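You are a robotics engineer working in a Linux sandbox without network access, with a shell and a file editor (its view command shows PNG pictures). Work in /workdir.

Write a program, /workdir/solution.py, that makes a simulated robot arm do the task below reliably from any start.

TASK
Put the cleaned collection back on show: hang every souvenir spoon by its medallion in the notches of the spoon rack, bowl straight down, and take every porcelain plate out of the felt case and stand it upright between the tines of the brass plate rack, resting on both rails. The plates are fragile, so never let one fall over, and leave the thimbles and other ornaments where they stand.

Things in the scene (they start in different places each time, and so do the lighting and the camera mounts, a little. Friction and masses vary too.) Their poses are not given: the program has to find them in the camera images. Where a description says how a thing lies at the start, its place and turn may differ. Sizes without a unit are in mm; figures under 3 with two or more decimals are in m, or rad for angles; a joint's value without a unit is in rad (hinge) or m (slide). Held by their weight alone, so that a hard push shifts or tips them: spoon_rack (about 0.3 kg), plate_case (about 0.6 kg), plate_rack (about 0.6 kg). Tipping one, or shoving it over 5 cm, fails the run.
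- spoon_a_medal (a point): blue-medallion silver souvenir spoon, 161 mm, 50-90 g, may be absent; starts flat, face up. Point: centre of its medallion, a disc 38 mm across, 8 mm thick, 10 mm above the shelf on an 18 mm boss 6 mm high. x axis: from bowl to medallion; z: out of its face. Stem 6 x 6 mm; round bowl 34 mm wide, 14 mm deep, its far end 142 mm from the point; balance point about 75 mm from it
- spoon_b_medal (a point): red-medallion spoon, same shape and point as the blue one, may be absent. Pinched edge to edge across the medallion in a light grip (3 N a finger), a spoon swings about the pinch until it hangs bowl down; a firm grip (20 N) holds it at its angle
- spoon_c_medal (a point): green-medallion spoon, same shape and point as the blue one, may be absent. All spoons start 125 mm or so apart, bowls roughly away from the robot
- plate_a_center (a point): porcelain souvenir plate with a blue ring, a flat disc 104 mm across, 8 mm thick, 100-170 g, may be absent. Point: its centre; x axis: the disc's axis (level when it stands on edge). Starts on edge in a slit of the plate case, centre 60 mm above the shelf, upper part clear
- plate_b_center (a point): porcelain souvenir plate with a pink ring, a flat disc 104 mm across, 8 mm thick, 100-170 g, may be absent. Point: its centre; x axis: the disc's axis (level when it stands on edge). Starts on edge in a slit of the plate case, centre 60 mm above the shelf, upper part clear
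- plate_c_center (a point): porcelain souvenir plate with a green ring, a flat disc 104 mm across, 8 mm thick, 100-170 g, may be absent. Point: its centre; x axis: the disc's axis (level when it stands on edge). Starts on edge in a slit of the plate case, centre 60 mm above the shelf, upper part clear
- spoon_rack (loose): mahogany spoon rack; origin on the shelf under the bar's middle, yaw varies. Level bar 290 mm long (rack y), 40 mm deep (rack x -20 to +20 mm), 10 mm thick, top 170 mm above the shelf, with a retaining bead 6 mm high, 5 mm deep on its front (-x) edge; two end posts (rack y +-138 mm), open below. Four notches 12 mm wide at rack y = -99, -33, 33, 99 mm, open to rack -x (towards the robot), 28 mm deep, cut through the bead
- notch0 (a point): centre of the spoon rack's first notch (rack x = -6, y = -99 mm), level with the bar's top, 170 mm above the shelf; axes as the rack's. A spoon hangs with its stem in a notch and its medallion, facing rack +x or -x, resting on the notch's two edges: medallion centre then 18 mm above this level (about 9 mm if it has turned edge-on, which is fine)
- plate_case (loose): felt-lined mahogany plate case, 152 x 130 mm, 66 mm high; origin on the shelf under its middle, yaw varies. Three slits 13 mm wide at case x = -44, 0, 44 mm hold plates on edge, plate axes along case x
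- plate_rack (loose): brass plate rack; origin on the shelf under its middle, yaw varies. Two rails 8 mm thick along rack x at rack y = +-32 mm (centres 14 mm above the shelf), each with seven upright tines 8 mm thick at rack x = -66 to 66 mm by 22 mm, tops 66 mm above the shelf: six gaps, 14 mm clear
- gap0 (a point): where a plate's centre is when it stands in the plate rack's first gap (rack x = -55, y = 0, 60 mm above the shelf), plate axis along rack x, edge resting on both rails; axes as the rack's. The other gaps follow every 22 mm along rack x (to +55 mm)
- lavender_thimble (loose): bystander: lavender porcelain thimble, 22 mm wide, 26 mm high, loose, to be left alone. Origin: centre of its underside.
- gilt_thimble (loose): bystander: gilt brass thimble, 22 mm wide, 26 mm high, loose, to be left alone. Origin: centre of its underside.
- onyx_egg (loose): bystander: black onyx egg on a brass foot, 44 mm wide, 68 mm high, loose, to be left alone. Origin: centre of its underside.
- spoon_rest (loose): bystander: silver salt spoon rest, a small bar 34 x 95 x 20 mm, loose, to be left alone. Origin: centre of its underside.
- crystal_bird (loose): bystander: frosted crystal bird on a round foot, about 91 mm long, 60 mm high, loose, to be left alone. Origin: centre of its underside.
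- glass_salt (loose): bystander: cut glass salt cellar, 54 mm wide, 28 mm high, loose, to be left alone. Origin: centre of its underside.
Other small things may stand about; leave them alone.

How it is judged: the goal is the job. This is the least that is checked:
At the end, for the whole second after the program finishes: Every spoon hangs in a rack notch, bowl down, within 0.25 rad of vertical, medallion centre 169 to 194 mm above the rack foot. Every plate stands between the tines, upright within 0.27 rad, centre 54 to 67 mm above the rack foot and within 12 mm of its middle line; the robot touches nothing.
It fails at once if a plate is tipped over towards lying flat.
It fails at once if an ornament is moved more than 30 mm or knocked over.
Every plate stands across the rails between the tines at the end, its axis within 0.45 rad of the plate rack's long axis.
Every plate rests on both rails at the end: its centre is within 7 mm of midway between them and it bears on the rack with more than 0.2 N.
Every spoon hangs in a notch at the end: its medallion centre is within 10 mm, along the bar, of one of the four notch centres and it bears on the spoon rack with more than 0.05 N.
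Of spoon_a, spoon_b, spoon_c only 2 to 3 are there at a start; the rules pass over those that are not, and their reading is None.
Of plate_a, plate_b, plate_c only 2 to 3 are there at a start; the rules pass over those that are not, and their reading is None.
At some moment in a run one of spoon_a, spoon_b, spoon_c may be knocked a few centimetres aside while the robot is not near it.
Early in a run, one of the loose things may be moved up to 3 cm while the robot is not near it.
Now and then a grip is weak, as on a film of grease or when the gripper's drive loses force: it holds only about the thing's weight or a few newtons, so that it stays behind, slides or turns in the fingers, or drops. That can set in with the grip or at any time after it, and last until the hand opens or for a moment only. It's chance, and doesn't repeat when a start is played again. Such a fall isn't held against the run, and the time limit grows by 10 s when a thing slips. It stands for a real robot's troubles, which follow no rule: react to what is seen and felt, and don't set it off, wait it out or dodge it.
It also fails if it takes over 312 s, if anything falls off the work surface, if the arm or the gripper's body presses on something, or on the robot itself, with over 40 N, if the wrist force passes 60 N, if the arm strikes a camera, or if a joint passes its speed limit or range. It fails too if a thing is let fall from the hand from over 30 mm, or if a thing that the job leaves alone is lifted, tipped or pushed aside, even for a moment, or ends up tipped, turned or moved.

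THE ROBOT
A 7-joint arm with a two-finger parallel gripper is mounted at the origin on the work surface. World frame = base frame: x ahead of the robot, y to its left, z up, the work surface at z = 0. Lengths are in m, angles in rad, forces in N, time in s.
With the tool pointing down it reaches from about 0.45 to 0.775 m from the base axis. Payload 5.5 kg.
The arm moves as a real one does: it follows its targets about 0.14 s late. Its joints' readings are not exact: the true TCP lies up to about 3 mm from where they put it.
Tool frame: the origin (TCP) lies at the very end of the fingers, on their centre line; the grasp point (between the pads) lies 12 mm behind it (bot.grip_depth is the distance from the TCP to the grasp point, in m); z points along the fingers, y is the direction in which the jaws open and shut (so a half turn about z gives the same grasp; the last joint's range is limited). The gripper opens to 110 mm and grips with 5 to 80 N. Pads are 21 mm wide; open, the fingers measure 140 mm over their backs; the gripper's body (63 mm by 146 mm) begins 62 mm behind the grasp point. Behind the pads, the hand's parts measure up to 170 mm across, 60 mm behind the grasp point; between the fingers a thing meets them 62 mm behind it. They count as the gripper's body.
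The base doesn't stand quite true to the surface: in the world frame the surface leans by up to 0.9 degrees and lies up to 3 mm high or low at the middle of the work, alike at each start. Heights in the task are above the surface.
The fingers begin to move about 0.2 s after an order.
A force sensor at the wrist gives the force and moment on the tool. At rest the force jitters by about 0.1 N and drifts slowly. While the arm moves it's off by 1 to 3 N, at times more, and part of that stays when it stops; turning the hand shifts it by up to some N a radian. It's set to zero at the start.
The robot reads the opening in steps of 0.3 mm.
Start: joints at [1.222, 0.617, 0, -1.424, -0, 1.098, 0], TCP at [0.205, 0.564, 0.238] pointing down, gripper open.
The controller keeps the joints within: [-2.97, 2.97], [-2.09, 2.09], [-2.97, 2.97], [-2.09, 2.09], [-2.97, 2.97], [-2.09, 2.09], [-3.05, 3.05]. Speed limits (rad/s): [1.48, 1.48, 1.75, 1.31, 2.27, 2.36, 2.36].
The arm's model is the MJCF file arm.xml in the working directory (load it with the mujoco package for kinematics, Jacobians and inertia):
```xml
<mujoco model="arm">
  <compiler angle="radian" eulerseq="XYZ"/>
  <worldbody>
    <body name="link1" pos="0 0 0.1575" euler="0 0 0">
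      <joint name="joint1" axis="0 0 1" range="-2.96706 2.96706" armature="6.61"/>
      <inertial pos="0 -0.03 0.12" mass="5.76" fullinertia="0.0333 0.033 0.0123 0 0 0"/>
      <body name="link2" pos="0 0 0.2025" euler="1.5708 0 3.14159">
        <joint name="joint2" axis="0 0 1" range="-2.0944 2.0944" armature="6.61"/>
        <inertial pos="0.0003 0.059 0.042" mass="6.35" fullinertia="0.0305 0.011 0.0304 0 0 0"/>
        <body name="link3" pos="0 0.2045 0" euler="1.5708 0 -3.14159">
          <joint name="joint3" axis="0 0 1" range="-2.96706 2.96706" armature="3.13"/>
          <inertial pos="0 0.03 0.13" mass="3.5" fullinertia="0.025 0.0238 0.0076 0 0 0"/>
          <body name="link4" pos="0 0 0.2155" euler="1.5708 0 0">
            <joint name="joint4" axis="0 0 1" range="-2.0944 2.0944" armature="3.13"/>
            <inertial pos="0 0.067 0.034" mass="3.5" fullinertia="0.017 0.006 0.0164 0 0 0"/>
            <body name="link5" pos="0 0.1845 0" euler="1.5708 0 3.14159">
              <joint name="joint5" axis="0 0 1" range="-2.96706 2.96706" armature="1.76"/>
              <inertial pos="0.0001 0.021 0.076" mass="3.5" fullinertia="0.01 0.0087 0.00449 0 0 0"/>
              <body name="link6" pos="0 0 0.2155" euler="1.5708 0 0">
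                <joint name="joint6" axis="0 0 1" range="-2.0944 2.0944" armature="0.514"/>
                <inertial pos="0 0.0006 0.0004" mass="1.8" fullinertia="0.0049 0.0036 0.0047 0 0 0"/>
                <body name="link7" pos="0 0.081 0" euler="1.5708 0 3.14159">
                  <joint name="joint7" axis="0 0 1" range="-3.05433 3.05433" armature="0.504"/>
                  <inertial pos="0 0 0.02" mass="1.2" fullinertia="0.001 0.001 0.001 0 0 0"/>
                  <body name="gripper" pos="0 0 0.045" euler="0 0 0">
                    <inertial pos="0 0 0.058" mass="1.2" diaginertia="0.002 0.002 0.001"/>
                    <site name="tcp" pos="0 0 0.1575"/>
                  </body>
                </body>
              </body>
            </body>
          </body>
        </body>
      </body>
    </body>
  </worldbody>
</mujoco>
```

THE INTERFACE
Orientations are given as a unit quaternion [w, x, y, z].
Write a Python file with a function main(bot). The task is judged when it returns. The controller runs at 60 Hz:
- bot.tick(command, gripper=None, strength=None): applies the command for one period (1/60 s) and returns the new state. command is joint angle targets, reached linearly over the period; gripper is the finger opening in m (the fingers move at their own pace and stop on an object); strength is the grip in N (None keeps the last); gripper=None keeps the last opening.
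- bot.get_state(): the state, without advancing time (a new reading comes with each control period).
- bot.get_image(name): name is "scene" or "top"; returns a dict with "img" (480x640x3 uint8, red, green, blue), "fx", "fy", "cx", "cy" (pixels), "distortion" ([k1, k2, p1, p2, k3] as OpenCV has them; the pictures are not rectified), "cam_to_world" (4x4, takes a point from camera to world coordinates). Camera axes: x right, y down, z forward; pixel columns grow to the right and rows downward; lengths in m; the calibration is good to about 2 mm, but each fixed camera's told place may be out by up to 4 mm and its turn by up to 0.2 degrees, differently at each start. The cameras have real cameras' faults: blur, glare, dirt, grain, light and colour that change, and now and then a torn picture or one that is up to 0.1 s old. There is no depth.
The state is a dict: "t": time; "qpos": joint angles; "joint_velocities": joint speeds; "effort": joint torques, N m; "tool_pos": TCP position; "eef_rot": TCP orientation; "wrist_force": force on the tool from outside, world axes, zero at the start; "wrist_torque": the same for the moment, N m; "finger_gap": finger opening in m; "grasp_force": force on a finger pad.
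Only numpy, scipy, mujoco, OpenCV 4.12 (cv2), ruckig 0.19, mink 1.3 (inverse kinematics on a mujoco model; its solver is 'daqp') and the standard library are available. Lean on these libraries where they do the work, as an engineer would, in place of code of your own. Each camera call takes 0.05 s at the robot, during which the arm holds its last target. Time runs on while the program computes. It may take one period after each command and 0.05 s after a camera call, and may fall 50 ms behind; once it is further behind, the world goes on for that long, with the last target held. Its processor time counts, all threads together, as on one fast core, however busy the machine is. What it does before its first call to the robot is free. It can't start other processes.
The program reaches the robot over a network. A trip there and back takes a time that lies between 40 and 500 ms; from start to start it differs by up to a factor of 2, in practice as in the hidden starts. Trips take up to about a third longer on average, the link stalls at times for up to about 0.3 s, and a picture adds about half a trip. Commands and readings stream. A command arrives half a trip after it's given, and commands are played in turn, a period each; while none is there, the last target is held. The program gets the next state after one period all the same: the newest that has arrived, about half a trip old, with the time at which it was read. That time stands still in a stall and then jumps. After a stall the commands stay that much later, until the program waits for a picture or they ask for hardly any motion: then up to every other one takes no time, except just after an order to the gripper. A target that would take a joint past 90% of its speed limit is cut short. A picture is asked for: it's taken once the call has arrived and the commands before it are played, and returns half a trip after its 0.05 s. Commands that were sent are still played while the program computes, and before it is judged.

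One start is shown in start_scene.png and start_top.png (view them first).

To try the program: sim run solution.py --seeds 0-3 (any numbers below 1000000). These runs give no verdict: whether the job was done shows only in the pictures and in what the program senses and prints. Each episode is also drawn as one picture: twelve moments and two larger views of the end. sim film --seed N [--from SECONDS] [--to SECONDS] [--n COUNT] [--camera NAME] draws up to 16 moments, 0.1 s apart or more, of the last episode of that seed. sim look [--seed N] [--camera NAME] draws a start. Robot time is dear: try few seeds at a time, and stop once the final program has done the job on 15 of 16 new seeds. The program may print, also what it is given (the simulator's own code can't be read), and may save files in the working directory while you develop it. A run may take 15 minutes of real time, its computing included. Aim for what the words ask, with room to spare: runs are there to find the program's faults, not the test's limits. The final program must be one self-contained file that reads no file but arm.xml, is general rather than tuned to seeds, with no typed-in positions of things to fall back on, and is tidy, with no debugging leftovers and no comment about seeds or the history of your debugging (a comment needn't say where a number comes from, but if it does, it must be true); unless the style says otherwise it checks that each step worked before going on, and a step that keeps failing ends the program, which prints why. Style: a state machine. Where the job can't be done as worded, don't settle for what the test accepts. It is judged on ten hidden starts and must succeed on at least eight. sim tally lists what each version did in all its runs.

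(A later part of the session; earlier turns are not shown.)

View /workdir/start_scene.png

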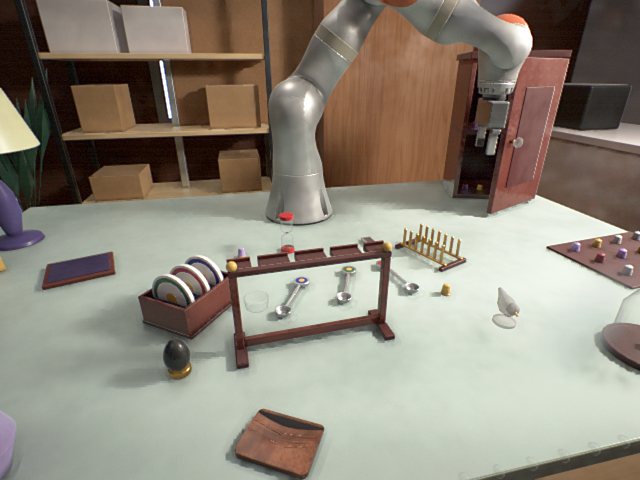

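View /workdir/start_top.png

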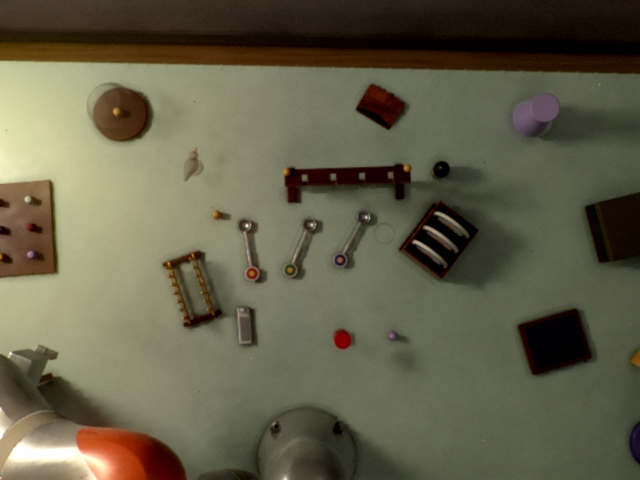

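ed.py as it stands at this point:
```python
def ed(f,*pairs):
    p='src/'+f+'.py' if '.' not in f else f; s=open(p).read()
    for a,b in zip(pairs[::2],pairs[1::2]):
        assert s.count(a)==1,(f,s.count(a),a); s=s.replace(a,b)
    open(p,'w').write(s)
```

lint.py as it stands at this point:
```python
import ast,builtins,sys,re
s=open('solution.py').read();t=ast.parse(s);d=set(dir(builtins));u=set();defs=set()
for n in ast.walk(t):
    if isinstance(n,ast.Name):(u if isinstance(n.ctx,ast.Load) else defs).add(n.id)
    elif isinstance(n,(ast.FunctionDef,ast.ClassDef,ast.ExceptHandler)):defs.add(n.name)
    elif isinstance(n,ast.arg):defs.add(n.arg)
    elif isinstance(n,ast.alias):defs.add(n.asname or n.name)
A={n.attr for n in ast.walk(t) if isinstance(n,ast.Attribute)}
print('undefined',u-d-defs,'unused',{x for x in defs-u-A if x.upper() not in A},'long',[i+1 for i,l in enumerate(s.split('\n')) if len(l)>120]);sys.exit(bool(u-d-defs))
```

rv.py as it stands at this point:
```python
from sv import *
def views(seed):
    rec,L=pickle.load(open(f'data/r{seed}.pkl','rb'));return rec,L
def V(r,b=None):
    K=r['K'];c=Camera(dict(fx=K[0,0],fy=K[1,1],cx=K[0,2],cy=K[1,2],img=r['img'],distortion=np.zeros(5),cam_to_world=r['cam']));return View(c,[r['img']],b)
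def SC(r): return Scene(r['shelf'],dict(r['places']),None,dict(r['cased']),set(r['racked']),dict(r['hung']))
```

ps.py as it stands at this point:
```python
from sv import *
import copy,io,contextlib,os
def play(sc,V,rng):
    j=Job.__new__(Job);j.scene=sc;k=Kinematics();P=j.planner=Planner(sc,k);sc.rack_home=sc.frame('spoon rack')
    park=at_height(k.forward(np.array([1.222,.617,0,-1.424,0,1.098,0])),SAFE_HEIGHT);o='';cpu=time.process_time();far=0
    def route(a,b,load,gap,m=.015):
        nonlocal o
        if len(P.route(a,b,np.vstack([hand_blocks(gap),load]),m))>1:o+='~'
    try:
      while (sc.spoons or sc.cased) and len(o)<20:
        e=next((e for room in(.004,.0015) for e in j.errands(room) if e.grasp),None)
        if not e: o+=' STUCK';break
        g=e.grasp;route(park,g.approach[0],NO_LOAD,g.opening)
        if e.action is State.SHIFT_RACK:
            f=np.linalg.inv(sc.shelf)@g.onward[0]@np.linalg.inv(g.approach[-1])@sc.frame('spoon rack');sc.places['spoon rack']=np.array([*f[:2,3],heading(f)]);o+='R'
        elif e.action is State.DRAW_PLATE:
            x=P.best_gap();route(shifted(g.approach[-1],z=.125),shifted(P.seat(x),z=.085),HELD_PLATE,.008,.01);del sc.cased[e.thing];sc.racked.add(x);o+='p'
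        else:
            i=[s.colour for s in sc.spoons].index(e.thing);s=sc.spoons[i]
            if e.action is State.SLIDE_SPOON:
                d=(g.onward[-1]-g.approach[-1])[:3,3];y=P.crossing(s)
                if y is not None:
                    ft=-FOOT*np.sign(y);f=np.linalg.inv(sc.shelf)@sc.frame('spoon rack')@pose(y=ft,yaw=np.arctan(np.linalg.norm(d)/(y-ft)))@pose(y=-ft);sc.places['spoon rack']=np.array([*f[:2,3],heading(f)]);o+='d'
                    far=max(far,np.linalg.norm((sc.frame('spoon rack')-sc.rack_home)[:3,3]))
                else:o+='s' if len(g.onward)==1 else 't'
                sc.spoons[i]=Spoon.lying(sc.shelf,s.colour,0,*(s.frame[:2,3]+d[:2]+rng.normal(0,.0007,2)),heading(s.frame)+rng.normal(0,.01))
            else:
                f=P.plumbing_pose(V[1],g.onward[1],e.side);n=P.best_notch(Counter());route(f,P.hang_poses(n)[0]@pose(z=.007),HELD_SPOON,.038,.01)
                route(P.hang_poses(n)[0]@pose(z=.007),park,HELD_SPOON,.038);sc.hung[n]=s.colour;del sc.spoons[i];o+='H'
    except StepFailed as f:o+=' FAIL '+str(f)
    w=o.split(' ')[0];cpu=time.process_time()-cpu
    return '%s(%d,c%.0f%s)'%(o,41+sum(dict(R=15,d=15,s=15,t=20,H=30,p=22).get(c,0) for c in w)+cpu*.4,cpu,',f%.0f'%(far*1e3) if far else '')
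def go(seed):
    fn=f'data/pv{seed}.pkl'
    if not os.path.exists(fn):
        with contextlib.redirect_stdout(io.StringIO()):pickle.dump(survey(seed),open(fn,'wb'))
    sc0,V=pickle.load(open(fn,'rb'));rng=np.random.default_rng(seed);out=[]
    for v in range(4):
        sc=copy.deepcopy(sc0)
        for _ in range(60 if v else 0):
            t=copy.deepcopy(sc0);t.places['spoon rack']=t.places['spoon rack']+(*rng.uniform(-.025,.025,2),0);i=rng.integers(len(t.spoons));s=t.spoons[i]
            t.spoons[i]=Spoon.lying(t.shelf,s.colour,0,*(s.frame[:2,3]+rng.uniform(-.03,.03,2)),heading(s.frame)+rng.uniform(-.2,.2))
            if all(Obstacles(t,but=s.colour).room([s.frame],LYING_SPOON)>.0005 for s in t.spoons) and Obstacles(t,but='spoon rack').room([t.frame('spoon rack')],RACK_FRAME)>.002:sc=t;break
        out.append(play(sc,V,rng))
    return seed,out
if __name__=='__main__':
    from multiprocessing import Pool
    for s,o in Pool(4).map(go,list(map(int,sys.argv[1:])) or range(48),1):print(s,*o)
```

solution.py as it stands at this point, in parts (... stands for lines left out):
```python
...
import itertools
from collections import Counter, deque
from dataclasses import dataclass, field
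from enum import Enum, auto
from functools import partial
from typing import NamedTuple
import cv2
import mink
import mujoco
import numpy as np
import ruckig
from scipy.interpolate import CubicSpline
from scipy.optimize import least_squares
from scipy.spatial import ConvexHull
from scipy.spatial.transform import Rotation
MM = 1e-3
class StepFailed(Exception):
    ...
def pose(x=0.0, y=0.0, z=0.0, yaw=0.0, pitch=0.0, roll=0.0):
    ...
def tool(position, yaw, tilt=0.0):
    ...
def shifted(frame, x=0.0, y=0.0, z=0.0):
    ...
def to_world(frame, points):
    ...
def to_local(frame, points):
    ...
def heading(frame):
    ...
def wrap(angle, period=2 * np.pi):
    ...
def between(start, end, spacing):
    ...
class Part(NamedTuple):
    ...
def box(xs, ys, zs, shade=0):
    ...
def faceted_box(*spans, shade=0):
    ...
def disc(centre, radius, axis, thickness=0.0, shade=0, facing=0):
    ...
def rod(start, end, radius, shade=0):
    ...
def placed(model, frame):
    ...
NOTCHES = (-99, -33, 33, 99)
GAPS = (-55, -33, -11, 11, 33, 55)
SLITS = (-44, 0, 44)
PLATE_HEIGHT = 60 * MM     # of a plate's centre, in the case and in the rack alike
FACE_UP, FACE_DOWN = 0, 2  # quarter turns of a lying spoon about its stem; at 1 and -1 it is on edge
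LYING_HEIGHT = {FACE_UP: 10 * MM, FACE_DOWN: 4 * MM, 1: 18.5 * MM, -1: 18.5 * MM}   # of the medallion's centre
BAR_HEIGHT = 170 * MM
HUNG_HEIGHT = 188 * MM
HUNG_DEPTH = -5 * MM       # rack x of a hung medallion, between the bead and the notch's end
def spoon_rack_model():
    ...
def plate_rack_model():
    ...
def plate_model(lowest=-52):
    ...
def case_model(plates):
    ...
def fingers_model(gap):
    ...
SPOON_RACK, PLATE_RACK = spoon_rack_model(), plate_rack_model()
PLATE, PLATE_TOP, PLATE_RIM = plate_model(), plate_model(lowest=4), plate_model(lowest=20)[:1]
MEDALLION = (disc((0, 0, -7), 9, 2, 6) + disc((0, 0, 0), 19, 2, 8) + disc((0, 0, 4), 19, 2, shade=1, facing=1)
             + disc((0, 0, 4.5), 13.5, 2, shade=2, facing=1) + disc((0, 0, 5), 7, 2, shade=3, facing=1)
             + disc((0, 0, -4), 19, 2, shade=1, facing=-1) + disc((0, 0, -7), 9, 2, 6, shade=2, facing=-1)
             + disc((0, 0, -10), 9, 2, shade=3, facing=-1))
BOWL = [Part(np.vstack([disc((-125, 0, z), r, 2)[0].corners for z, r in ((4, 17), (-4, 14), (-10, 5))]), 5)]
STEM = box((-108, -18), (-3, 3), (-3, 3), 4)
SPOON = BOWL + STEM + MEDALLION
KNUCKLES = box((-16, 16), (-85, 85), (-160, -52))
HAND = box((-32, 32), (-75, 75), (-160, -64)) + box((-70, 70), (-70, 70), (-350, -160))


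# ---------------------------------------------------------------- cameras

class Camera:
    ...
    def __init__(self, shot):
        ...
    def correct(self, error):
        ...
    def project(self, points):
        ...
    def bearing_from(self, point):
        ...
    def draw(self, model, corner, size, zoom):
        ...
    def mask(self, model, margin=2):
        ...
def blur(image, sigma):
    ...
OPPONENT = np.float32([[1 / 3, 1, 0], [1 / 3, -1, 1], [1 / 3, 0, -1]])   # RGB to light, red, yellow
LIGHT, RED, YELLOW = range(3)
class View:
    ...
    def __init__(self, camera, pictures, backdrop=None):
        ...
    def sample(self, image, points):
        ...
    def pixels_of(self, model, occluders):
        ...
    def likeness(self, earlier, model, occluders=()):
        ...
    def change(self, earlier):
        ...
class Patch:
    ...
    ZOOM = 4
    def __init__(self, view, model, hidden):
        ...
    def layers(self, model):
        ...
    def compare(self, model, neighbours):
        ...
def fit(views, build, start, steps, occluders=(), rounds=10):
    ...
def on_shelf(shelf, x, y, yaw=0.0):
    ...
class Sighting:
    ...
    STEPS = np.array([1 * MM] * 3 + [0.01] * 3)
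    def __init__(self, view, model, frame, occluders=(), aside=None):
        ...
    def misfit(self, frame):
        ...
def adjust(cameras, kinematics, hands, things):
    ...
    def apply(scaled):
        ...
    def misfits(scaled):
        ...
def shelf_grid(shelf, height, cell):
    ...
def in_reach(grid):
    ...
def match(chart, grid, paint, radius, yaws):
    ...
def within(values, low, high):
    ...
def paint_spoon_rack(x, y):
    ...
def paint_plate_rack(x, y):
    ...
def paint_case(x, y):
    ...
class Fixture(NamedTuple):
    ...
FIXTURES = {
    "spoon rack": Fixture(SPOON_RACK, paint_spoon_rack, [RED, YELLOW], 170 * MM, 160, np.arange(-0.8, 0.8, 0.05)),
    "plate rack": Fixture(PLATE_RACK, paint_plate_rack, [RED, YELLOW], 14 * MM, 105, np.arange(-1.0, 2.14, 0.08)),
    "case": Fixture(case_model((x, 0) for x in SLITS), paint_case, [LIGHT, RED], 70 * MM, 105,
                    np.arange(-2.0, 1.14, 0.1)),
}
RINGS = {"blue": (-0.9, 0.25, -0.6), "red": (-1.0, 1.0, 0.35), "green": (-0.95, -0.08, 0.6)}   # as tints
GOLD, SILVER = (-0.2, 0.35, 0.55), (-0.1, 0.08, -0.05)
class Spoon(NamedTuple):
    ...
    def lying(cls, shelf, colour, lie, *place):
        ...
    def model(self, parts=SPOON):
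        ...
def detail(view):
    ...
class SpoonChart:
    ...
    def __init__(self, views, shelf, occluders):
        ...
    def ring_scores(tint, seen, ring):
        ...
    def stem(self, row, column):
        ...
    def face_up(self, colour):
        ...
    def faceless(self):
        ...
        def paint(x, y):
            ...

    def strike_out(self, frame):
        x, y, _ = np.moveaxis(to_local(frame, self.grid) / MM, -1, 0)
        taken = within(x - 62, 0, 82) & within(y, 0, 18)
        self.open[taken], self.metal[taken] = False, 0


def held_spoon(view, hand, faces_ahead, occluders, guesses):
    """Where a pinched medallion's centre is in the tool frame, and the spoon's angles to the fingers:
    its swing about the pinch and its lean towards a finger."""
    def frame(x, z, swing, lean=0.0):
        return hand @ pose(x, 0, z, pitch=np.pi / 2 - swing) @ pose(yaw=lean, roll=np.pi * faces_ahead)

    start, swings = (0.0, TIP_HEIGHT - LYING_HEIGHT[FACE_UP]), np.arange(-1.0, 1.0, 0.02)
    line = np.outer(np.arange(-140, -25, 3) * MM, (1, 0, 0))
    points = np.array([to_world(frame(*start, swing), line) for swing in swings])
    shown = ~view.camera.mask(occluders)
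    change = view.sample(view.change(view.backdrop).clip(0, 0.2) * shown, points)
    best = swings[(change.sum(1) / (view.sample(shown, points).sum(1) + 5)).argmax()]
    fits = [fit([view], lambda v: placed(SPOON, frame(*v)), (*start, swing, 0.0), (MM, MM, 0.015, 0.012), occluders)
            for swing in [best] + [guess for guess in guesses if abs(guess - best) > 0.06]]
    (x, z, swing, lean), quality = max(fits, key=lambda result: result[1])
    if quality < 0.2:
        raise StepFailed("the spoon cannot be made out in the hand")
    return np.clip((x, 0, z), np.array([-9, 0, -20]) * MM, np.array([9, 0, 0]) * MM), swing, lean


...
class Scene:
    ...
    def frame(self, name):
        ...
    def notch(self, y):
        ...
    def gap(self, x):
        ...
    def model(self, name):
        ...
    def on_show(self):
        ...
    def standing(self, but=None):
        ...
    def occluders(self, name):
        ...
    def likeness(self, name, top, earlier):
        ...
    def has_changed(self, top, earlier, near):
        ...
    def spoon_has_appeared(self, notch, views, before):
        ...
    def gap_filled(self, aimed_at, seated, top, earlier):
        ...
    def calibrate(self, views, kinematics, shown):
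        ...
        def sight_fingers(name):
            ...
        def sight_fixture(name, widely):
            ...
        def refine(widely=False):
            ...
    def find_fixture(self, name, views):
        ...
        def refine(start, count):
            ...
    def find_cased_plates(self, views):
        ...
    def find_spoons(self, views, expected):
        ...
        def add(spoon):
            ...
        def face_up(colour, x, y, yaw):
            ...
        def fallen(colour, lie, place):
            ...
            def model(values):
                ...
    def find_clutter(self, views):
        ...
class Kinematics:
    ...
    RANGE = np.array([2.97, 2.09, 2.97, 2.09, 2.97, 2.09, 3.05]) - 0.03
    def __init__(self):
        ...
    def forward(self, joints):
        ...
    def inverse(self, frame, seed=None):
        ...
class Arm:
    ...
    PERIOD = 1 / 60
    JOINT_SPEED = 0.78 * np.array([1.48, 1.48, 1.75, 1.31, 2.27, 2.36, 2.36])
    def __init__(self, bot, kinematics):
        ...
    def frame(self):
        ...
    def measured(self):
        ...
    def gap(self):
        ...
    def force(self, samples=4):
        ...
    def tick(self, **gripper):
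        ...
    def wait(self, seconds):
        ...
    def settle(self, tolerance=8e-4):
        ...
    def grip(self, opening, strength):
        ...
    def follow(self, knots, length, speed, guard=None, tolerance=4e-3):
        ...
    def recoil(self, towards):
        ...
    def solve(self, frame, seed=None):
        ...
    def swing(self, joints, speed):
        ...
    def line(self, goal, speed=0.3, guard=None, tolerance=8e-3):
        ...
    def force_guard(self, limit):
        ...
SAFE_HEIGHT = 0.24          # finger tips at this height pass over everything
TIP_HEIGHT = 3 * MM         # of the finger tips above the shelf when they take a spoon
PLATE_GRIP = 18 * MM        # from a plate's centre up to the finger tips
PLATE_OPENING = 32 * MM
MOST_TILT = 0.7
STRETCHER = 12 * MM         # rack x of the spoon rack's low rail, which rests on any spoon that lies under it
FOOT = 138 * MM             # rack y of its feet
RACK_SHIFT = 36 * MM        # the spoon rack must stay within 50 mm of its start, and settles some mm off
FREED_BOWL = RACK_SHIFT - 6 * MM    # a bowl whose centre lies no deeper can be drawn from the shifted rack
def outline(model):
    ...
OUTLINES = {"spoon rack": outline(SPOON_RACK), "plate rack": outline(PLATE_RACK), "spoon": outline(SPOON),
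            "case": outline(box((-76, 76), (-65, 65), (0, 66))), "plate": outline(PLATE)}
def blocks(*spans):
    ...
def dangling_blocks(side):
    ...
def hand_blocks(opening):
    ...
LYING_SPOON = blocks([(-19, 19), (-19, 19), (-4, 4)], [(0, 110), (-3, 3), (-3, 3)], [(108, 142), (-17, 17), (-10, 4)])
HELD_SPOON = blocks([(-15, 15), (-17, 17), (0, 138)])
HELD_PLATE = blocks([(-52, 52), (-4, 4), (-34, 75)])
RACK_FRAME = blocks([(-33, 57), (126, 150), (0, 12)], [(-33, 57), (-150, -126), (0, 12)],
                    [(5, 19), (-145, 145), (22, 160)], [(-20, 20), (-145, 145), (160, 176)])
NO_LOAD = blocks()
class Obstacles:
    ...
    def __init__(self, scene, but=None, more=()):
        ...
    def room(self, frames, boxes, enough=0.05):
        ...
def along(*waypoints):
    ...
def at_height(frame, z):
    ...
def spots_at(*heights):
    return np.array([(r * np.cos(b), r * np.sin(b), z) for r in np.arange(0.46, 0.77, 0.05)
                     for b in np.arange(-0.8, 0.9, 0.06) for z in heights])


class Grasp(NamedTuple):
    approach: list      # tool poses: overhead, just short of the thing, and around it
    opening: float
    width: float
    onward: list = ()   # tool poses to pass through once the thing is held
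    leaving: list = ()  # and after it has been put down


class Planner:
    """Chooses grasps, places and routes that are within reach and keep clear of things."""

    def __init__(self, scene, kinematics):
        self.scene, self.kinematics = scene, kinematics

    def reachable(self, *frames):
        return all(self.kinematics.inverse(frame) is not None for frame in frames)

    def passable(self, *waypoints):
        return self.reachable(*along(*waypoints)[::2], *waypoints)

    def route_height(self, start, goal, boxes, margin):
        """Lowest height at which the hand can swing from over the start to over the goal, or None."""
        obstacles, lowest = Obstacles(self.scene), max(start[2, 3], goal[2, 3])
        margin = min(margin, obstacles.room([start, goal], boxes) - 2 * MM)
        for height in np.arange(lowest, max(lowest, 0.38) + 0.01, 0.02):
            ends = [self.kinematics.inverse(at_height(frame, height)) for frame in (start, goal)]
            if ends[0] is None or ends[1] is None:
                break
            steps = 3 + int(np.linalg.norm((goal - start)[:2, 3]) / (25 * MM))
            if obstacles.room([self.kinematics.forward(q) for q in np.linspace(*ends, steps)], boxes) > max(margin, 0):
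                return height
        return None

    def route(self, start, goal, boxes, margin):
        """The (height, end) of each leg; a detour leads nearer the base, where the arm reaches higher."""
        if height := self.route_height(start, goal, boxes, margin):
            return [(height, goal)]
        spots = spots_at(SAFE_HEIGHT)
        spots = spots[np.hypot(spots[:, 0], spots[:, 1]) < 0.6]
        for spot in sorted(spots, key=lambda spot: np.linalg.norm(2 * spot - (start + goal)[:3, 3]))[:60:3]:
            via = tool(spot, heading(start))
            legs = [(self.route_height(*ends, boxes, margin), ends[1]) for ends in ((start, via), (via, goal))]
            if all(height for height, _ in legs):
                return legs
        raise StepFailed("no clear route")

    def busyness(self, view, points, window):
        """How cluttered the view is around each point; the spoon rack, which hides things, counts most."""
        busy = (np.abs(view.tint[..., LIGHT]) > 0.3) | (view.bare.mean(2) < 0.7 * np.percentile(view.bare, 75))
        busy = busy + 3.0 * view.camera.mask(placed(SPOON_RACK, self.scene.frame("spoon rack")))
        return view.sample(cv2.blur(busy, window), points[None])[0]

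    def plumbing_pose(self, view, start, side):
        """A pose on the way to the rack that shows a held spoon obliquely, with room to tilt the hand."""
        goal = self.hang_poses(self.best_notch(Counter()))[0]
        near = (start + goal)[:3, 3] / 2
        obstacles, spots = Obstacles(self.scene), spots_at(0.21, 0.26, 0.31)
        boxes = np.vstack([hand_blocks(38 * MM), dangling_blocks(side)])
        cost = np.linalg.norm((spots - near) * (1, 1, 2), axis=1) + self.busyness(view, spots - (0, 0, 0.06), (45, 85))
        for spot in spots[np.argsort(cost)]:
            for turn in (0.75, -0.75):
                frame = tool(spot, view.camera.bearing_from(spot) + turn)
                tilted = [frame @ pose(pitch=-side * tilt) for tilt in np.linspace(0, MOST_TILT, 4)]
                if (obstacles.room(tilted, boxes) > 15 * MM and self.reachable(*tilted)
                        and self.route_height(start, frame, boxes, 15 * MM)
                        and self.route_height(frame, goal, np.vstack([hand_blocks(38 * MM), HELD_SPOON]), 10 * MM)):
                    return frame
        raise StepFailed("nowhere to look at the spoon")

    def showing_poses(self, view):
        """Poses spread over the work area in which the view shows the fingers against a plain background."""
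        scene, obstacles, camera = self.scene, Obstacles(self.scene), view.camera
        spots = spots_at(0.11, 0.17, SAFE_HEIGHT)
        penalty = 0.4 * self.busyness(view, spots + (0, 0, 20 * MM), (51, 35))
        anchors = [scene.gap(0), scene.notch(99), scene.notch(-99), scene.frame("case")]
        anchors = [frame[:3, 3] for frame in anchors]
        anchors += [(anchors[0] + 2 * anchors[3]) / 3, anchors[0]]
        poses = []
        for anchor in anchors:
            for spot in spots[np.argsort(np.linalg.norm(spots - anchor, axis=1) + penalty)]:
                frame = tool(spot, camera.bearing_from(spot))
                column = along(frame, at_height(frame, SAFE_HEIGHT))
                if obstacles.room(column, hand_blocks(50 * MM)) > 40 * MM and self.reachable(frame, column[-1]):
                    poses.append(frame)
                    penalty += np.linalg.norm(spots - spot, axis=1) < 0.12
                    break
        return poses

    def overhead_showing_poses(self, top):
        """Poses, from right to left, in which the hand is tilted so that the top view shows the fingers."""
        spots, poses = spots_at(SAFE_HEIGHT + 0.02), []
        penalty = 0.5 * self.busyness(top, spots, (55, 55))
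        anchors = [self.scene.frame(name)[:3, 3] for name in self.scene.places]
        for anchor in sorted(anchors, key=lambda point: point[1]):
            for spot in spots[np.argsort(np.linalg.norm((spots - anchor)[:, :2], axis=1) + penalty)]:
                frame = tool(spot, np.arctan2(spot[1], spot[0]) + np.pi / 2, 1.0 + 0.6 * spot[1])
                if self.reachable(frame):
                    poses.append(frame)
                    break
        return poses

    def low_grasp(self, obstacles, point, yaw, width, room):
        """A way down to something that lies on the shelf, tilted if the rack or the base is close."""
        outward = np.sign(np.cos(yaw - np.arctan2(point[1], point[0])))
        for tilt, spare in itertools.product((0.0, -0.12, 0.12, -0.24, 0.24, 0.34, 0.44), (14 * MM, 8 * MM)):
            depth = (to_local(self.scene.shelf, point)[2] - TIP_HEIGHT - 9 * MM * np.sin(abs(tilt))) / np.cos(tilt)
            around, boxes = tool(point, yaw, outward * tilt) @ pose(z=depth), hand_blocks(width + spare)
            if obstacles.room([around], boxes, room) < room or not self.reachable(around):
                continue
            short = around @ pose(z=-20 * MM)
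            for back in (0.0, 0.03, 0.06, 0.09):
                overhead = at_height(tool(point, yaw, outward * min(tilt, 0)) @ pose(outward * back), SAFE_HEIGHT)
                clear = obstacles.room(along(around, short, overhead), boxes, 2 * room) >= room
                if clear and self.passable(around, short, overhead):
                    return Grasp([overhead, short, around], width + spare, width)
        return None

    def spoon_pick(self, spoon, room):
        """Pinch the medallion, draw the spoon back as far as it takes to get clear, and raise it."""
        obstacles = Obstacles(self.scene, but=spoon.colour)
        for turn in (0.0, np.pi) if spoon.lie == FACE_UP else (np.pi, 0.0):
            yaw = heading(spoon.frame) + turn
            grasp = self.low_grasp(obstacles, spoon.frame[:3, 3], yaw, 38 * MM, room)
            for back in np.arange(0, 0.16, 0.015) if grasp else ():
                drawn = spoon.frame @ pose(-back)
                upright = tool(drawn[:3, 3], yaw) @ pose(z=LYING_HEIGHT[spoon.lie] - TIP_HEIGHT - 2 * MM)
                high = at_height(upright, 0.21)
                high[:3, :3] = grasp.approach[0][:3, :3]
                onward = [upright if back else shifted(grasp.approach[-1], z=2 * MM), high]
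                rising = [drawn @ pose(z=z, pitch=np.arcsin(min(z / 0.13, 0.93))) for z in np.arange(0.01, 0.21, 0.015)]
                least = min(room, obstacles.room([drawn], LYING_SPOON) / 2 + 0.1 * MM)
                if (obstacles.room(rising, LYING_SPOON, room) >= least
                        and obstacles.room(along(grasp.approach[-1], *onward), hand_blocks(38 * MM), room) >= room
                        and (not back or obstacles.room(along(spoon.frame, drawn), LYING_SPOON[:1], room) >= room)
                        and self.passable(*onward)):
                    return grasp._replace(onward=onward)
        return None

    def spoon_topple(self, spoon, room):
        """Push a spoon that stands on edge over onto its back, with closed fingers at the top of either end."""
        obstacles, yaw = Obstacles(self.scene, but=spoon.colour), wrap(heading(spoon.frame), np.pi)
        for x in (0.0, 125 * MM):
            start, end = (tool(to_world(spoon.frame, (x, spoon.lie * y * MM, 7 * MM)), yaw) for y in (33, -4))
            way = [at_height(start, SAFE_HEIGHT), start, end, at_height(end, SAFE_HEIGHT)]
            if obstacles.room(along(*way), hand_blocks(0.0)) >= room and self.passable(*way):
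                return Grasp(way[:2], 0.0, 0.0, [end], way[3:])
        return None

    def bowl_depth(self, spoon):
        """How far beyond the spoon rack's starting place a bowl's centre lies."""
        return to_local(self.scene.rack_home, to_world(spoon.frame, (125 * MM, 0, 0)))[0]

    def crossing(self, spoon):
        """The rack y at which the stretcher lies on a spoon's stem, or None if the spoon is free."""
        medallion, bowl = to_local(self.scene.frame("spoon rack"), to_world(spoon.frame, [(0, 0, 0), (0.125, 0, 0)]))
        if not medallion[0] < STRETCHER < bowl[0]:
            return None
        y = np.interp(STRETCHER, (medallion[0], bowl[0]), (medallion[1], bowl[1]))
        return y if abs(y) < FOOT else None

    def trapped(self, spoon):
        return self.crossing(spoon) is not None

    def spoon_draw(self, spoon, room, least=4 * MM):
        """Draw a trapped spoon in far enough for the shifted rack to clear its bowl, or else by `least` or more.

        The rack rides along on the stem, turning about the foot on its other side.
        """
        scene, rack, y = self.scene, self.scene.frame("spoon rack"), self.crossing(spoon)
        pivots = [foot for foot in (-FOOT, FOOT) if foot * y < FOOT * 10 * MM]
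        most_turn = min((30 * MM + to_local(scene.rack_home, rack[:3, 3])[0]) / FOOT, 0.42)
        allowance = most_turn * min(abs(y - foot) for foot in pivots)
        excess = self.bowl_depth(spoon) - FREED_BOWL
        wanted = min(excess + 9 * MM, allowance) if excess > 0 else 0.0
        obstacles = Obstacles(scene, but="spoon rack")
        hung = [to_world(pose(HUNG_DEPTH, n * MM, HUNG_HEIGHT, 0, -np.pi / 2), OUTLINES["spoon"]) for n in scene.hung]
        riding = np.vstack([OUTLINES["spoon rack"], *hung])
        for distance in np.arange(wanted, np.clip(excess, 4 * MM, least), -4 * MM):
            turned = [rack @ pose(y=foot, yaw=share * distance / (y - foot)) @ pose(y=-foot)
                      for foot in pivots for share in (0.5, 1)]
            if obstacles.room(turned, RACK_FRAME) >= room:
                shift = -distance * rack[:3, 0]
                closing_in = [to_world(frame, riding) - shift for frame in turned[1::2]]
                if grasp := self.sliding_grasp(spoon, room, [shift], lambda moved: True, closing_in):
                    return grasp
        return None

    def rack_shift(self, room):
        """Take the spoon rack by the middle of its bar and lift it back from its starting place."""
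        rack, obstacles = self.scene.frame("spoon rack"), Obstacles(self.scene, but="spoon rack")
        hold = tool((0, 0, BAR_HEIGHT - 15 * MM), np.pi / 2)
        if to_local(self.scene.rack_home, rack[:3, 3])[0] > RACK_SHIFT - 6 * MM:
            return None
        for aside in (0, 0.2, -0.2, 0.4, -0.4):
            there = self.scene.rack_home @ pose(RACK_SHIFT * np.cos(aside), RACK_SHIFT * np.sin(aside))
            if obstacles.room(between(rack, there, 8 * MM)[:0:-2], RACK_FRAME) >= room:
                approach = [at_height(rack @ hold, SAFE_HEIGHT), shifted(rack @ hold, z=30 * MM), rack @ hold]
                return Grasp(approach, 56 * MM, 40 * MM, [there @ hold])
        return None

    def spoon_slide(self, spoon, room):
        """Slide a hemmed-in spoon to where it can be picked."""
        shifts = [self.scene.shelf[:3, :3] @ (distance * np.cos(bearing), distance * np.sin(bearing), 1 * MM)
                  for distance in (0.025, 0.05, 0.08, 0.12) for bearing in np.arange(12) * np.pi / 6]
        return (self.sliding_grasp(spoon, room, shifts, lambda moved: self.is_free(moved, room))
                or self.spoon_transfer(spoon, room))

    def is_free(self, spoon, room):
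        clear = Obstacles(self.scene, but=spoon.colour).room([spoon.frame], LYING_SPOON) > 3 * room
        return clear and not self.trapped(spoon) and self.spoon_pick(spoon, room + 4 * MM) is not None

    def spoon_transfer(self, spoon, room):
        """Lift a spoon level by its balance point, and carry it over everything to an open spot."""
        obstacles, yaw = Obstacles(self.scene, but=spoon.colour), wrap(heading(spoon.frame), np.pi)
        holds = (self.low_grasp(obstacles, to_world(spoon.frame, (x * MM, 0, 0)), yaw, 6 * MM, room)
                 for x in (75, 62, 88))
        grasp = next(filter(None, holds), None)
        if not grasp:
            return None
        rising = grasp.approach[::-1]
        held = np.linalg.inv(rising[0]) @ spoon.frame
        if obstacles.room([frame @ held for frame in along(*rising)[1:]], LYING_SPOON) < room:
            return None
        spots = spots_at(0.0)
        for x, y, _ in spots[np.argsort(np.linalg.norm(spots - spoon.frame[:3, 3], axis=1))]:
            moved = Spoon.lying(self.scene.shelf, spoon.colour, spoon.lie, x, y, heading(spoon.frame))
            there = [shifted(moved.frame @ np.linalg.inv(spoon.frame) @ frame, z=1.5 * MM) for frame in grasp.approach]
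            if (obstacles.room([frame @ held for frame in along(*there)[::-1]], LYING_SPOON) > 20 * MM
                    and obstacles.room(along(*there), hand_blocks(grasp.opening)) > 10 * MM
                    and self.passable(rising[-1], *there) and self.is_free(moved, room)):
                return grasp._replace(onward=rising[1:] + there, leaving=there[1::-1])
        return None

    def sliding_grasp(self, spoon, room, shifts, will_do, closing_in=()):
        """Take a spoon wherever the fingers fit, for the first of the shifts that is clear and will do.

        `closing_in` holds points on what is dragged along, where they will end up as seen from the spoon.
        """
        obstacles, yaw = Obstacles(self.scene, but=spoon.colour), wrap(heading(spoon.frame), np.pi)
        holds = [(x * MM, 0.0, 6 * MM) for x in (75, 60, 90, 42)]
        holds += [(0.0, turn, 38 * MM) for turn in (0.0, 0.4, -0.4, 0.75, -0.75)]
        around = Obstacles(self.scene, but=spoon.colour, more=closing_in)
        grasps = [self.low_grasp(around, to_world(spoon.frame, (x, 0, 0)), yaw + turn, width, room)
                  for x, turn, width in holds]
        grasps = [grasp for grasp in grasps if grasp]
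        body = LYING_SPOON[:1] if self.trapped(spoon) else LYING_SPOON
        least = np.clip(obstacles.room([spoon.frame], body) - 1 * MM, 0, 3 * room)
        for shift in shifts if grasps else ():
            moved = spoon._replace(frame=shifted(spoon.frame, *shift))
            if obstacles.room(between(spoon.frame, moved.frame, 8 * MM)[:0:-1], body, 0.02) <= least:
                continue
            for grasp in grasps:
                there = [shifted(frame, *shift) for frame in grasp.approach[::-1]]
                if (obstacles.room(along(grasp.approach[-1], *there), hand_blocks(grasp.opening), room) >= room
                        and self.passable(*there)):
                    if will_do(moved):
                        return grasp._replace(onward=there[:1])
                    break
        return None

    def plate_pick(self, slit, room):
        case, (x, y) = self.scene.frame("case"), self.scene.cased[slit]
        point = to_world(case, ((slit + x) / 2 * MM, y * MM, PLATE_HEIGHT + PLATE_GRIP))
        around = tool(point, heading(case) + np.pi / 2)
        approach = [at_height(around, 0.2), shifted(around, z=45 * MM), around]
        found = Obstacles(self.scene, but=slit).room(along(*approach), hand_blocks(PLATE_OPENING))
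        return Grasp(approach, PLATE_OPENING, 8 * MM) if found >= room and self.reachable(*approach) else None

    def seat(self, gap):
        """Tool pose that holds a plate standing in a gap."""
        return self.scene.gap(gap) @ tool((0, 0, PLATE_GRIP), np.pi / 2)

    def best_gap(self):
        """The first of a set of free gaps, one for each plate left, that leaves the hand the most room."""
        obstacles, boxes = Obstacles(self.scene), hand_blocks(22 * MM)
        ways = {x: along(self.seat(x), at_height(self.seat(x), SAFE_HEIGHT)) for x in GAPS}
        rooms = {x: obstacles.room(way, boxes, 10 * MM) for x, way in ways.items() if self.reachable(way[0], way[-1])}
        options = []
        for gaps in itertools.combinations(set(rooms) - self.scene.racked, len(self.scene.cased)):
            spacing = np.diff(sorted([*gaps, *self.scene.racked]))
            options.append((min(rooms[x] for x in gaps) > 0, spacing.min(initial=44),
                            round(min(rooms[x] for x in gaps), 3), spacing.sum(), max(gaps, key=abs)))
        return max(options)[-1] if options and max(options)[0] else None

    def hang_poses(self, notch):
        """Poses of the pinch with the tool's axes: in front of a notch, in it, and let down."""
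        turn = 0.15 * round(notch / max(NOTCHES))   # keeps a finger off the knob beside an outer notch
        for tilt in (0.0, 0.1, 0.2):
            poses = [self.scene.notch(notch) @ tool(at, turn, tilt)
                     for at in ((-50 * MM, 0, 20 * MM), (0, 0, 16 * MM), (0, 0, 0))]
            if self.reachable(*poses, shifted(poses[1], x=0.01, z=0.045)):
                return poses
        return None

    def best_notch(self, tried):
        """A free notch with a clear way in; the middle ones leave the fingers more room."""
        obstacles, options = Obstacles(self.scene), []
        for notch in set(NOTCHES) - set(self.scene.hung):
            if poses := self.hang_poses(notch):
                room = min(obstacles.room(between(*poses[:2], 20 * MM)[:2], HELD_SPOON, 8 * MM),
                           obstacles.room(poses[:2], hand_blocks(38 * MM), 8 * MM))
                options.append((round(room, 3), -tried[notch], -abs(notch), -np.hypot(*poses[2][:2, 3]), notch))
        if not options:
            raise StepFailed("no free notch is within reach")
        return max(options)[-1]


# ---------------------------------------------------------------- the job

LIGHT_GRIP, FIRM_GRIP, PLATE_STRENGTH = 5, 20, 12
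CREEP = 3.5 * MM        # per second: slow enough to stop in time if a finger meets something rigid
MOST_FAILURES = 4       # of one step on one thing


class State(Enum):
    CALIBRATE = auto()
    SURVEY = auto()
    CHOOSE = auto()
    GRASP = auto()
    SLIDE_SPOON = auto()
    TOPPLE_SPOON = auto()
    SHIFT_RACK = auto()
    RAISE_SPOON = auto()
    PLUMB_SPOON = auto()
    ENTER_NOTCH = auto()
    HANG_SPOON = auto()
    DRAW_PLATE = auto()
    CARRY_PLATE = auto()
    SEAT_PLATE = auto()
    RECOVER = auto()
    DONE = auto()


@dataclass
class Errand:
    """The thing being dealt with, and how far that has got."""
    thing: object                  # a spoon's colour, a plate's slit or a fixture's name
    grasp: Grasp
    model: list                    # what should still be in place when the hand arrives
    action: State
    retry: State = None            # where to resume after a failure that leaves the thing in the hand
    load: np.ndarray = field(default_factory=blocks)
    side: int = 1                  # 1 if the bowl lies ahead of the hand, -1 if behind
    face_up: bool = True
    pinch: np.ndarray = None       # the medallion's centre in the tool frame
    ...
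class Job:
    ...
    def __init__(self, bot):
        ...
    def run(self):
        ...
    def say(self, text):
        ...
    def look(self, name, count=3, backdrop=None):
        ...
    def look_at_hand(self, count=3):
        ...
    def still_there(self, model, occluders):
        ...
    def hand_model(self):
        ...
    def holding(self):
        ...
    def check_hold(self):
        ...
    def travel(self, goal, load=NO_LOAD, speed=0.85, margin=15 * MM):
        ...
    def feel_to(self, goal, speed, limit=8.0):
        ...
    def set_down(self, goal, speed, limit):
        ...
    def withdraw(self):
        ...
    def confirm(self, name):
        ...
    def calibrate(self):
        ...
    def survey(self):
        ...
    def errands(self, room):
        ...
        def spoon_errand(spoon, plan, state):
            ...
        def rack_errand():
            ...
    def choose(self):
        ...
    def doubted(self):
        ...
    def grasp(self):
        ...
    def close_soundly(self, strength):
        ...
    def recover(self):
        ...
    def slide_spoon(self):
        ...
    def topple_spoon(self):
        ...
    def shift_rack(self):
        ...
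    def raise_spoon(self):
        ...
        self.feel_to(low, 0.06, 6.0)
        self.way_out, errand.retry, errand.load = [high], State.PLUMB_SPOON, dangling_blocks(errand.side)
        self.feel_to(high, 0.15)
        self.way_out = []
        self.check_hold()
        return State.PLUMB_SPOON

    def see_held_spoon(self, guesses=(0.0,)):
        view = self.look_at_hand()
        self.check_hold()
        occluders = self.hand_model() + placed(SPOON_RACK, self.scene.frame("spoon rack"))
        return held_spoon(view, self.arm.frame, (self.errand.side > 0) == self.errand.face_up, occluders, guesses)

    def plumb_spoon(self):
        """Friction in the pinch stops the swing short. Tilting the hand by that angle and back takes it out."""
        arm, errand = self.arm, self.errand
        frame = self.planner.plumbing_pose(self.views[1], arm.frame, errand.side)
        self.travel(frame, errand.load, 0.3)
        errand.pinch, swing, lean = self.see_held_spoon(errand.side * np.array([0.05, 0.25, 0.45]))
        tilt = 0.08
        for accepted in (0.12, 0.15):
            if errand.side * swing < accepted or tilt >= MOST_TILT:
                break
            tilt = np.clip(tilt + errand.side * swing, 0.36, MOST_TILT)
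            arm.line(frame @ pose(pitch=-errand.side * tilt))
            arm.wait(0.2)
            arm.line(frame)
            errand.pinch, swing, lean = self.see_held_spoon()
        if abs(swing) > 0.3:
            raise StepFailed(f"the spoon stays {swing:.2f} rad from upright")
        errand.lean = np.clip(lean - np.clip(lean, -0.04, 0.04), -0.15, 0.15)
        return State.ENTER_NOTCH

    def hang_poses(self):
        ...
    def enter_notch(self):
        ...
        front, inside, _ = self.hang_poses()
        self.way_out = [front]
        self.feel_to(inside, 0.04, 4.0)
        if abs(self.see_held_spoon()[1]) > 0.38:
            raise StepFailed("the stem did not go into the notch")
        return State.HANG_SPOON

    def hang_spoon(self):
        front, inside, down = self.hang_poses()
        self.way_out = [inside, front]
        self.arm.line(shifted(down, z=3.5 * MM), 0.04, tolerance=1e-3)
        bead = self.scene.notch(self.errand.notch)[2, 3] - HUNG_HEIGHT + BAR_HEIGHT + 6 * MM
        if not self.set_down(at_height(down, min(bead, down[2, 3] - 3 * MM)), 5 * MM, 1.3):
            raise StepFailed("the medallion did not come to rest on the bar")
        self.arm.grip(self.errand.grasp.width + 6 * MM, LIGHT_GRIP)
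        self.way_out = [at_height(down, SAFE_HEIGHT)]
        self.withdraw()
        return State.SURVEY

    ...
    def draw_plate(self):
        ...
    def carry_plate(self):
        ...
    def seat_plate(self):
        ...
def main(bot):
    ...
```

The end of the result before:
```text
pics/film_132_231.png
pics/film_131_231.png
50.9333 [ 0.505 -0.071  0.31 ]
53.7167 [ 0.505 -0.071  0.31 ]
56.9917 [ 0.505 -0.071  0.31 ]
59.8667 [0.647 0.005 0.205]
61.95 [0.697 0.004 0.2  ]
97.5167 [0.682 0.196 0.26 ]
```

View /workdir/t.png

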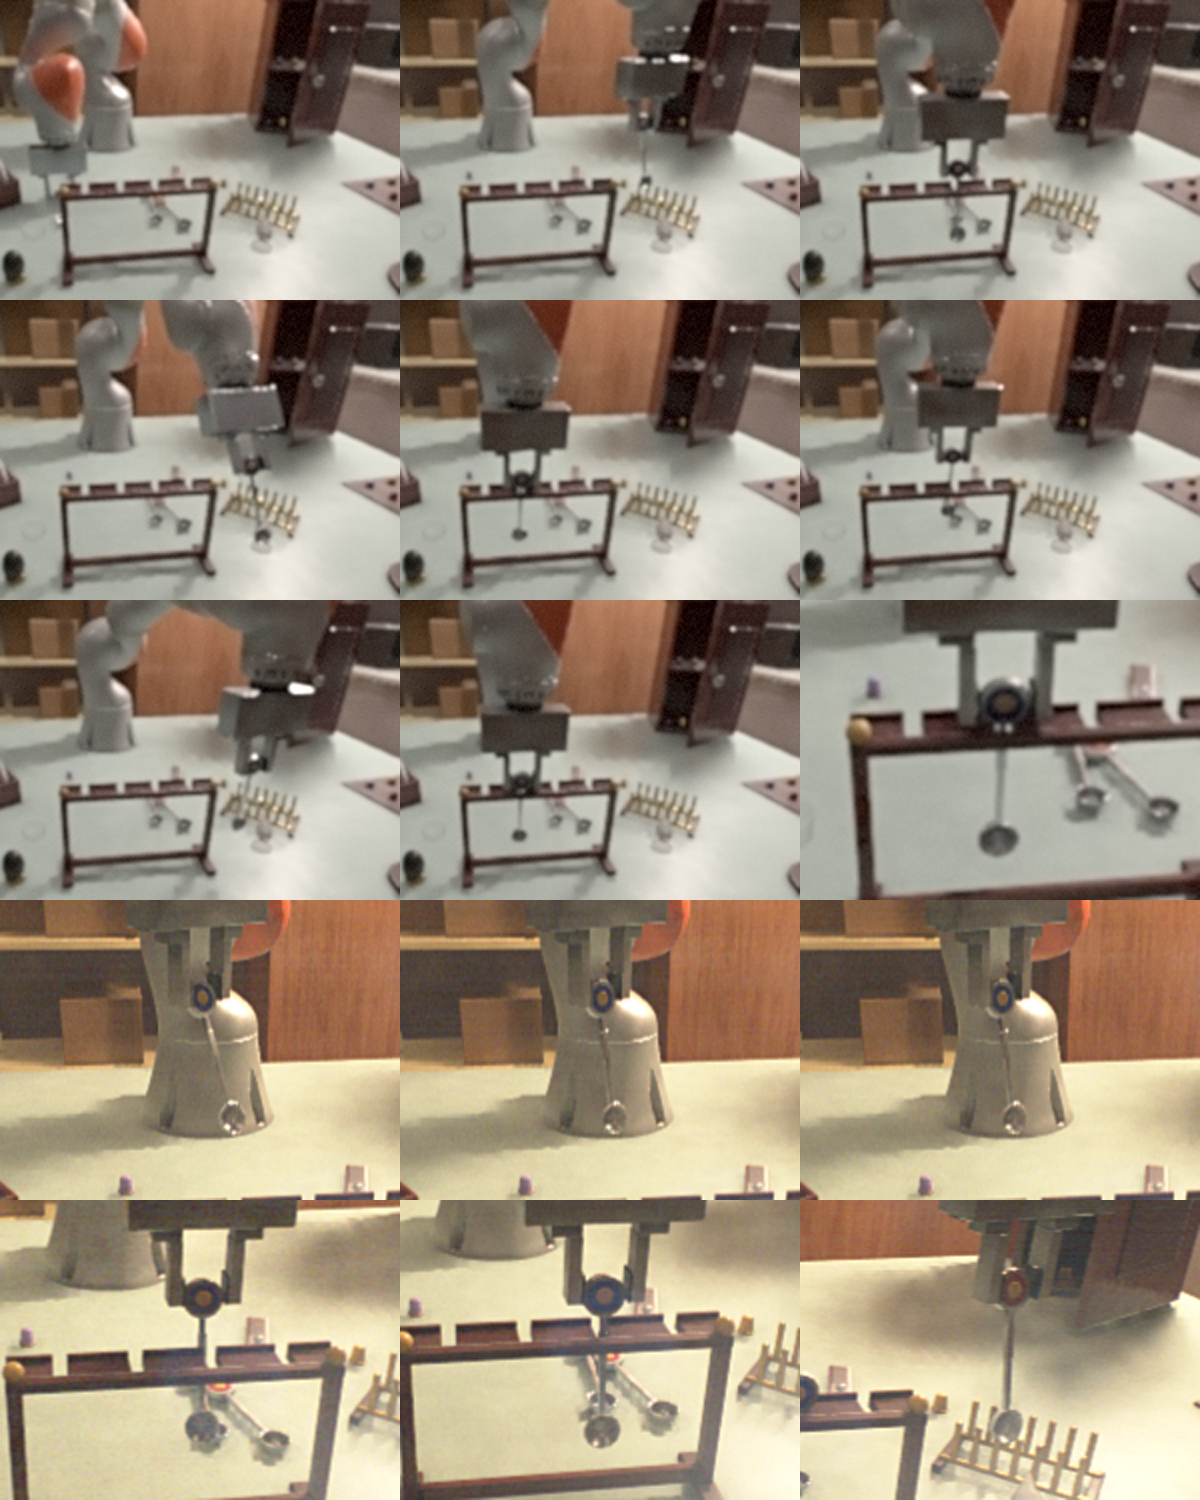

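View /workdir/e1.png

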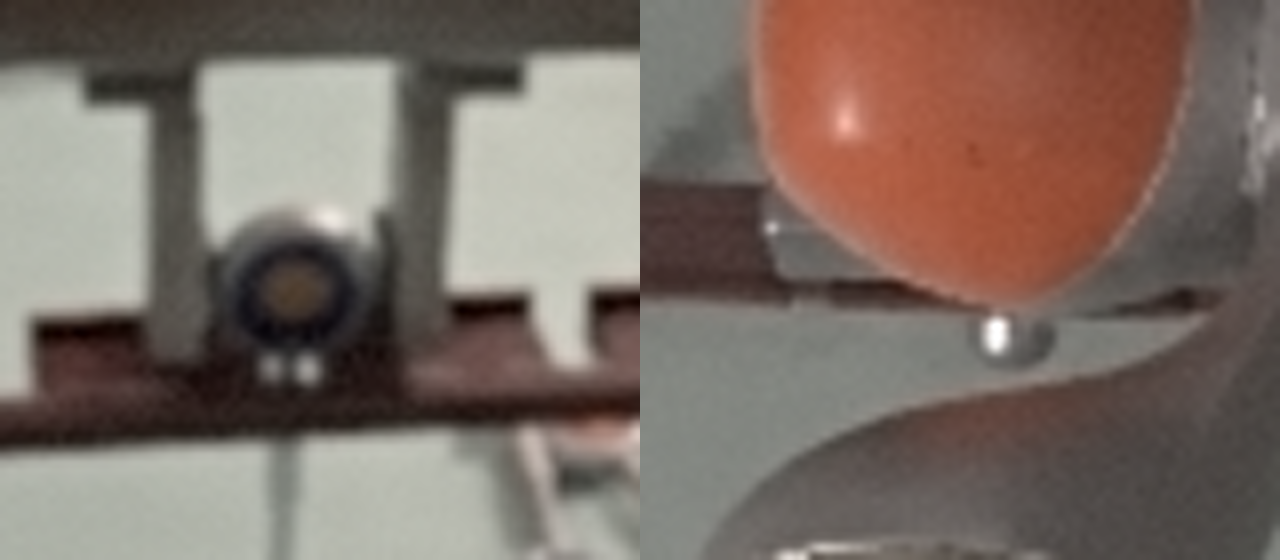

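```bash
cd /workdir && python - <<'E'
from ed import ed
ed('40_survey','''def held_spoon(view, hand, faces_ahead, occluders, guesses):''','''def held_spoon(view, hand, faces_ahead, occluders, guesses, depth):''',
'''    its swing about the pinch and its lean towards a finger."""''','''    its swing about the pinch and its lean towards a finger. The search starts at the tool z `depth`."""''',
'''(0.0, TIP_HEIGHT - LYING_HEIGHT[FACE_UP]), np.arange''','''(0.0, depth), np.arange''')
ed('70_job','''    def see_held_spoon(self, guesses=(0.0,)):''','''    def see_held_spoon(self, guesses=(0.0,), depth=TIP_HEIGHT - LYING_HEIGHT[FACE_UP]):''',
'''        return held_spoon(view, self.arm.frame, (self.errand.side > 0) == self.errand.face_up, occluders, guesses)
''','''        faces_ahead = (self.errand.side > 0) == self.errand.face_up
        return held_spoon(view, self.arm.frame, faces_ahead, occluders, guesses, depth)
''','''        frame = self.planner.plumbing_pose(self.views[1], arm.frame, errand.side)
''','''        frame = self.planner.plumbing_pose(self.views[1], arm.frame, errand.side, errand.shown_at)
        errand.shown_at.append(frame[:3, 3])
''','''    pinch: np.ndarray = None ''','''    shown_at: list = field(default_factory=list)   # where the spoon has been held up to the camera
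    pinch: np.ndarray = None ''','''        if not self.set_down(at_height(down, min(bead, down[2, 3] - 3 * MM)), 5 * MM, 1.3):
''','''        if not (self.set_down(at_height(down, min(bead, down[2, 3] - 3 * MM)), 5 * MM, 1.3) or self.seen_on_bar()):
''','''    def hang_spoon(self):
''','''    def seen_on_bar(self):
        """In a weak grip the medallion slides up between the fingers without being felt, so look for it."""
        scene = self.scene
        hung = to_local(self.arm.frame, scene.notch(self.errand.notch)[:3, 3])
        pinch, swing, _ = self.see_held_spoon(depth=hung[2])
        return (np.linalg.norm(pinch - hung) < 7 * MM and abs(swing) < 0.38
                and self.still_there(placed(SPOON_RACK, scene.frame("spoon rack")), scene.on_show()))

    def hang_spoon(self):
''')
ed('60_plan','''each point; the spoon rack, which hides things, counts most."""''','''each point; the spoon rack and the robot's grey base count most."""''',
'''self.scene.frame("spoon rack")))
        return view.sample''','''self.scene.frame("spoon rack")) + BASE)
        return view.sample''','''start, side):
        """A pose on the way to the rack that shows a held spoon obliquely, with room to tilt the hand."""''','''start, side, tried):
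        """A new pose on the way to the rack that shows a held spoon obliquely, with room to tilt the hand."""''',
'''        for spot in spots[np.argsort(cost)]:
            for turn in (0.75''','''        cost += sum(np.linalg.norm(spots - spot, axis=1) < 0.1 for spot in tried)
        for spot in spots[np.argsort(cost)]:
            for turn in (0.75''')
ed('10_models','''KNUCKLES = ''','''BASE = disc((0, 0, 180), 85, 2, 360)
KNUCKLES = ''')
E
cat src/*.py | grep -v '#DBG' > solution.py; python lint.py; export OMP_NUM_THREADS=1 OPENBLAS_NUM_THREADS=1
sed -i 's/g.onward\[1\],e.side)/g.onward[1],e.side,[])/' ps.py; python ps.py | grep -e FAIL -e STUCK -e '~' -e 'c[2-9]' -e 'c1[0-9]'
python - <<'E'
from rv import *
T,F=[],[]
for s in range(48):
    sc,vs=pickle.load(open(f'data/pv{s}.pkl','rb'));P=Planner(sc,Kinematics());f=P.showing_poses(vs[1])+P.overhead_showing_poses(vs[0])
    n=[len(P.route(a,b,hand_blocks(.05),.04)) for a,b in zip(f,f[1:])]
    if sum(n)!=8:print(s,n)
    for c in RINGS:(T if c in [x.colour for x in sc.spoons] else F).append((sc.dbg[c[0]],s,c))
print(sorted(T)[:6],sorted(F)[-6:])
rec,L=views(222);r=[r for r in rec if r['st']=='choose'][0];vs=[V(x) for x in rec if x['st']=='survey'][:2];sc=SC(r);sc.find_spoons(vs,set());ch=SpoonChart(vs,sc.shelf,sc.standing())
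for s in sc.spoons:ch.strike_out(s.frame)
print(ch.face_up('red'))
E
```

```text
undefined set() unused {'main', '__init__', '_'} long []
1 ddRHHdRHppp(278,c15,f27) sHRdRHpppd STUCK(275,c83,f33) RHHddRHppp(262,c13,f11) sHRdddRHdRdRHppp(360,c33,f22)
6 HHHppp(197,c1) HHsHppp(212,c2) HHHppp(197,c1) HHHppp(197,c1)
8 dRHHHppp(227,c1,f20) dRHHHppp(227,c1,f9) HHRdRHppp(245,c8,f6) RHsHHppp(227,c1)
23 HHsHppp(212,c1) HHsHppp(212,c1) HHsHppp(212,c1) HsHsHppp(227,c2)
30 HHsHppp(212,c1) sHHsHppp(227,c2) HHsHppp(212,c1) HHsHppp(212,c1)
32 dRHHppp(197,c1,f14) HdRHppp(197,c2,f29) dRHHppp(197,c1,f10) dRsHHppp(212,c2,f4)
33 dRHHHppp(227,c1,f13) dRHHHppp(227,c1,f10) dRHHHppp(227,c2,f22) RHHHppp(212,c1)
38 HsHppp(182,c2) sHsHppp(197,c2) HHppp(167,c1) HsHppp(182,c2)
43 dRHtHppp(217,c2,f11) RHtHppp(202,c2) tHRdRdRHppp(267,c14,f16) dRHtHppp(217,c2,f19)
[(0.8, 22, 'blue'), (0.81, 0, 'red'), (0.81, 34, 'blue'), (0.87, 4, 'blue'), (0.88, 0, 'blue'), (0.88, 14, 'blue')] [(0.52, 44, 'red'), (0.53, 38, 'red'), (0.57, 3, 'red'), (0.57, 24, 'green'), (0.57, 41, 'red'), (0.58, 43, 'green')]
(0.6107656955718994, np.float64(0.46800375042668246), np.float64(0.2878570506283537), np.float64(-2.356194490192345))
```

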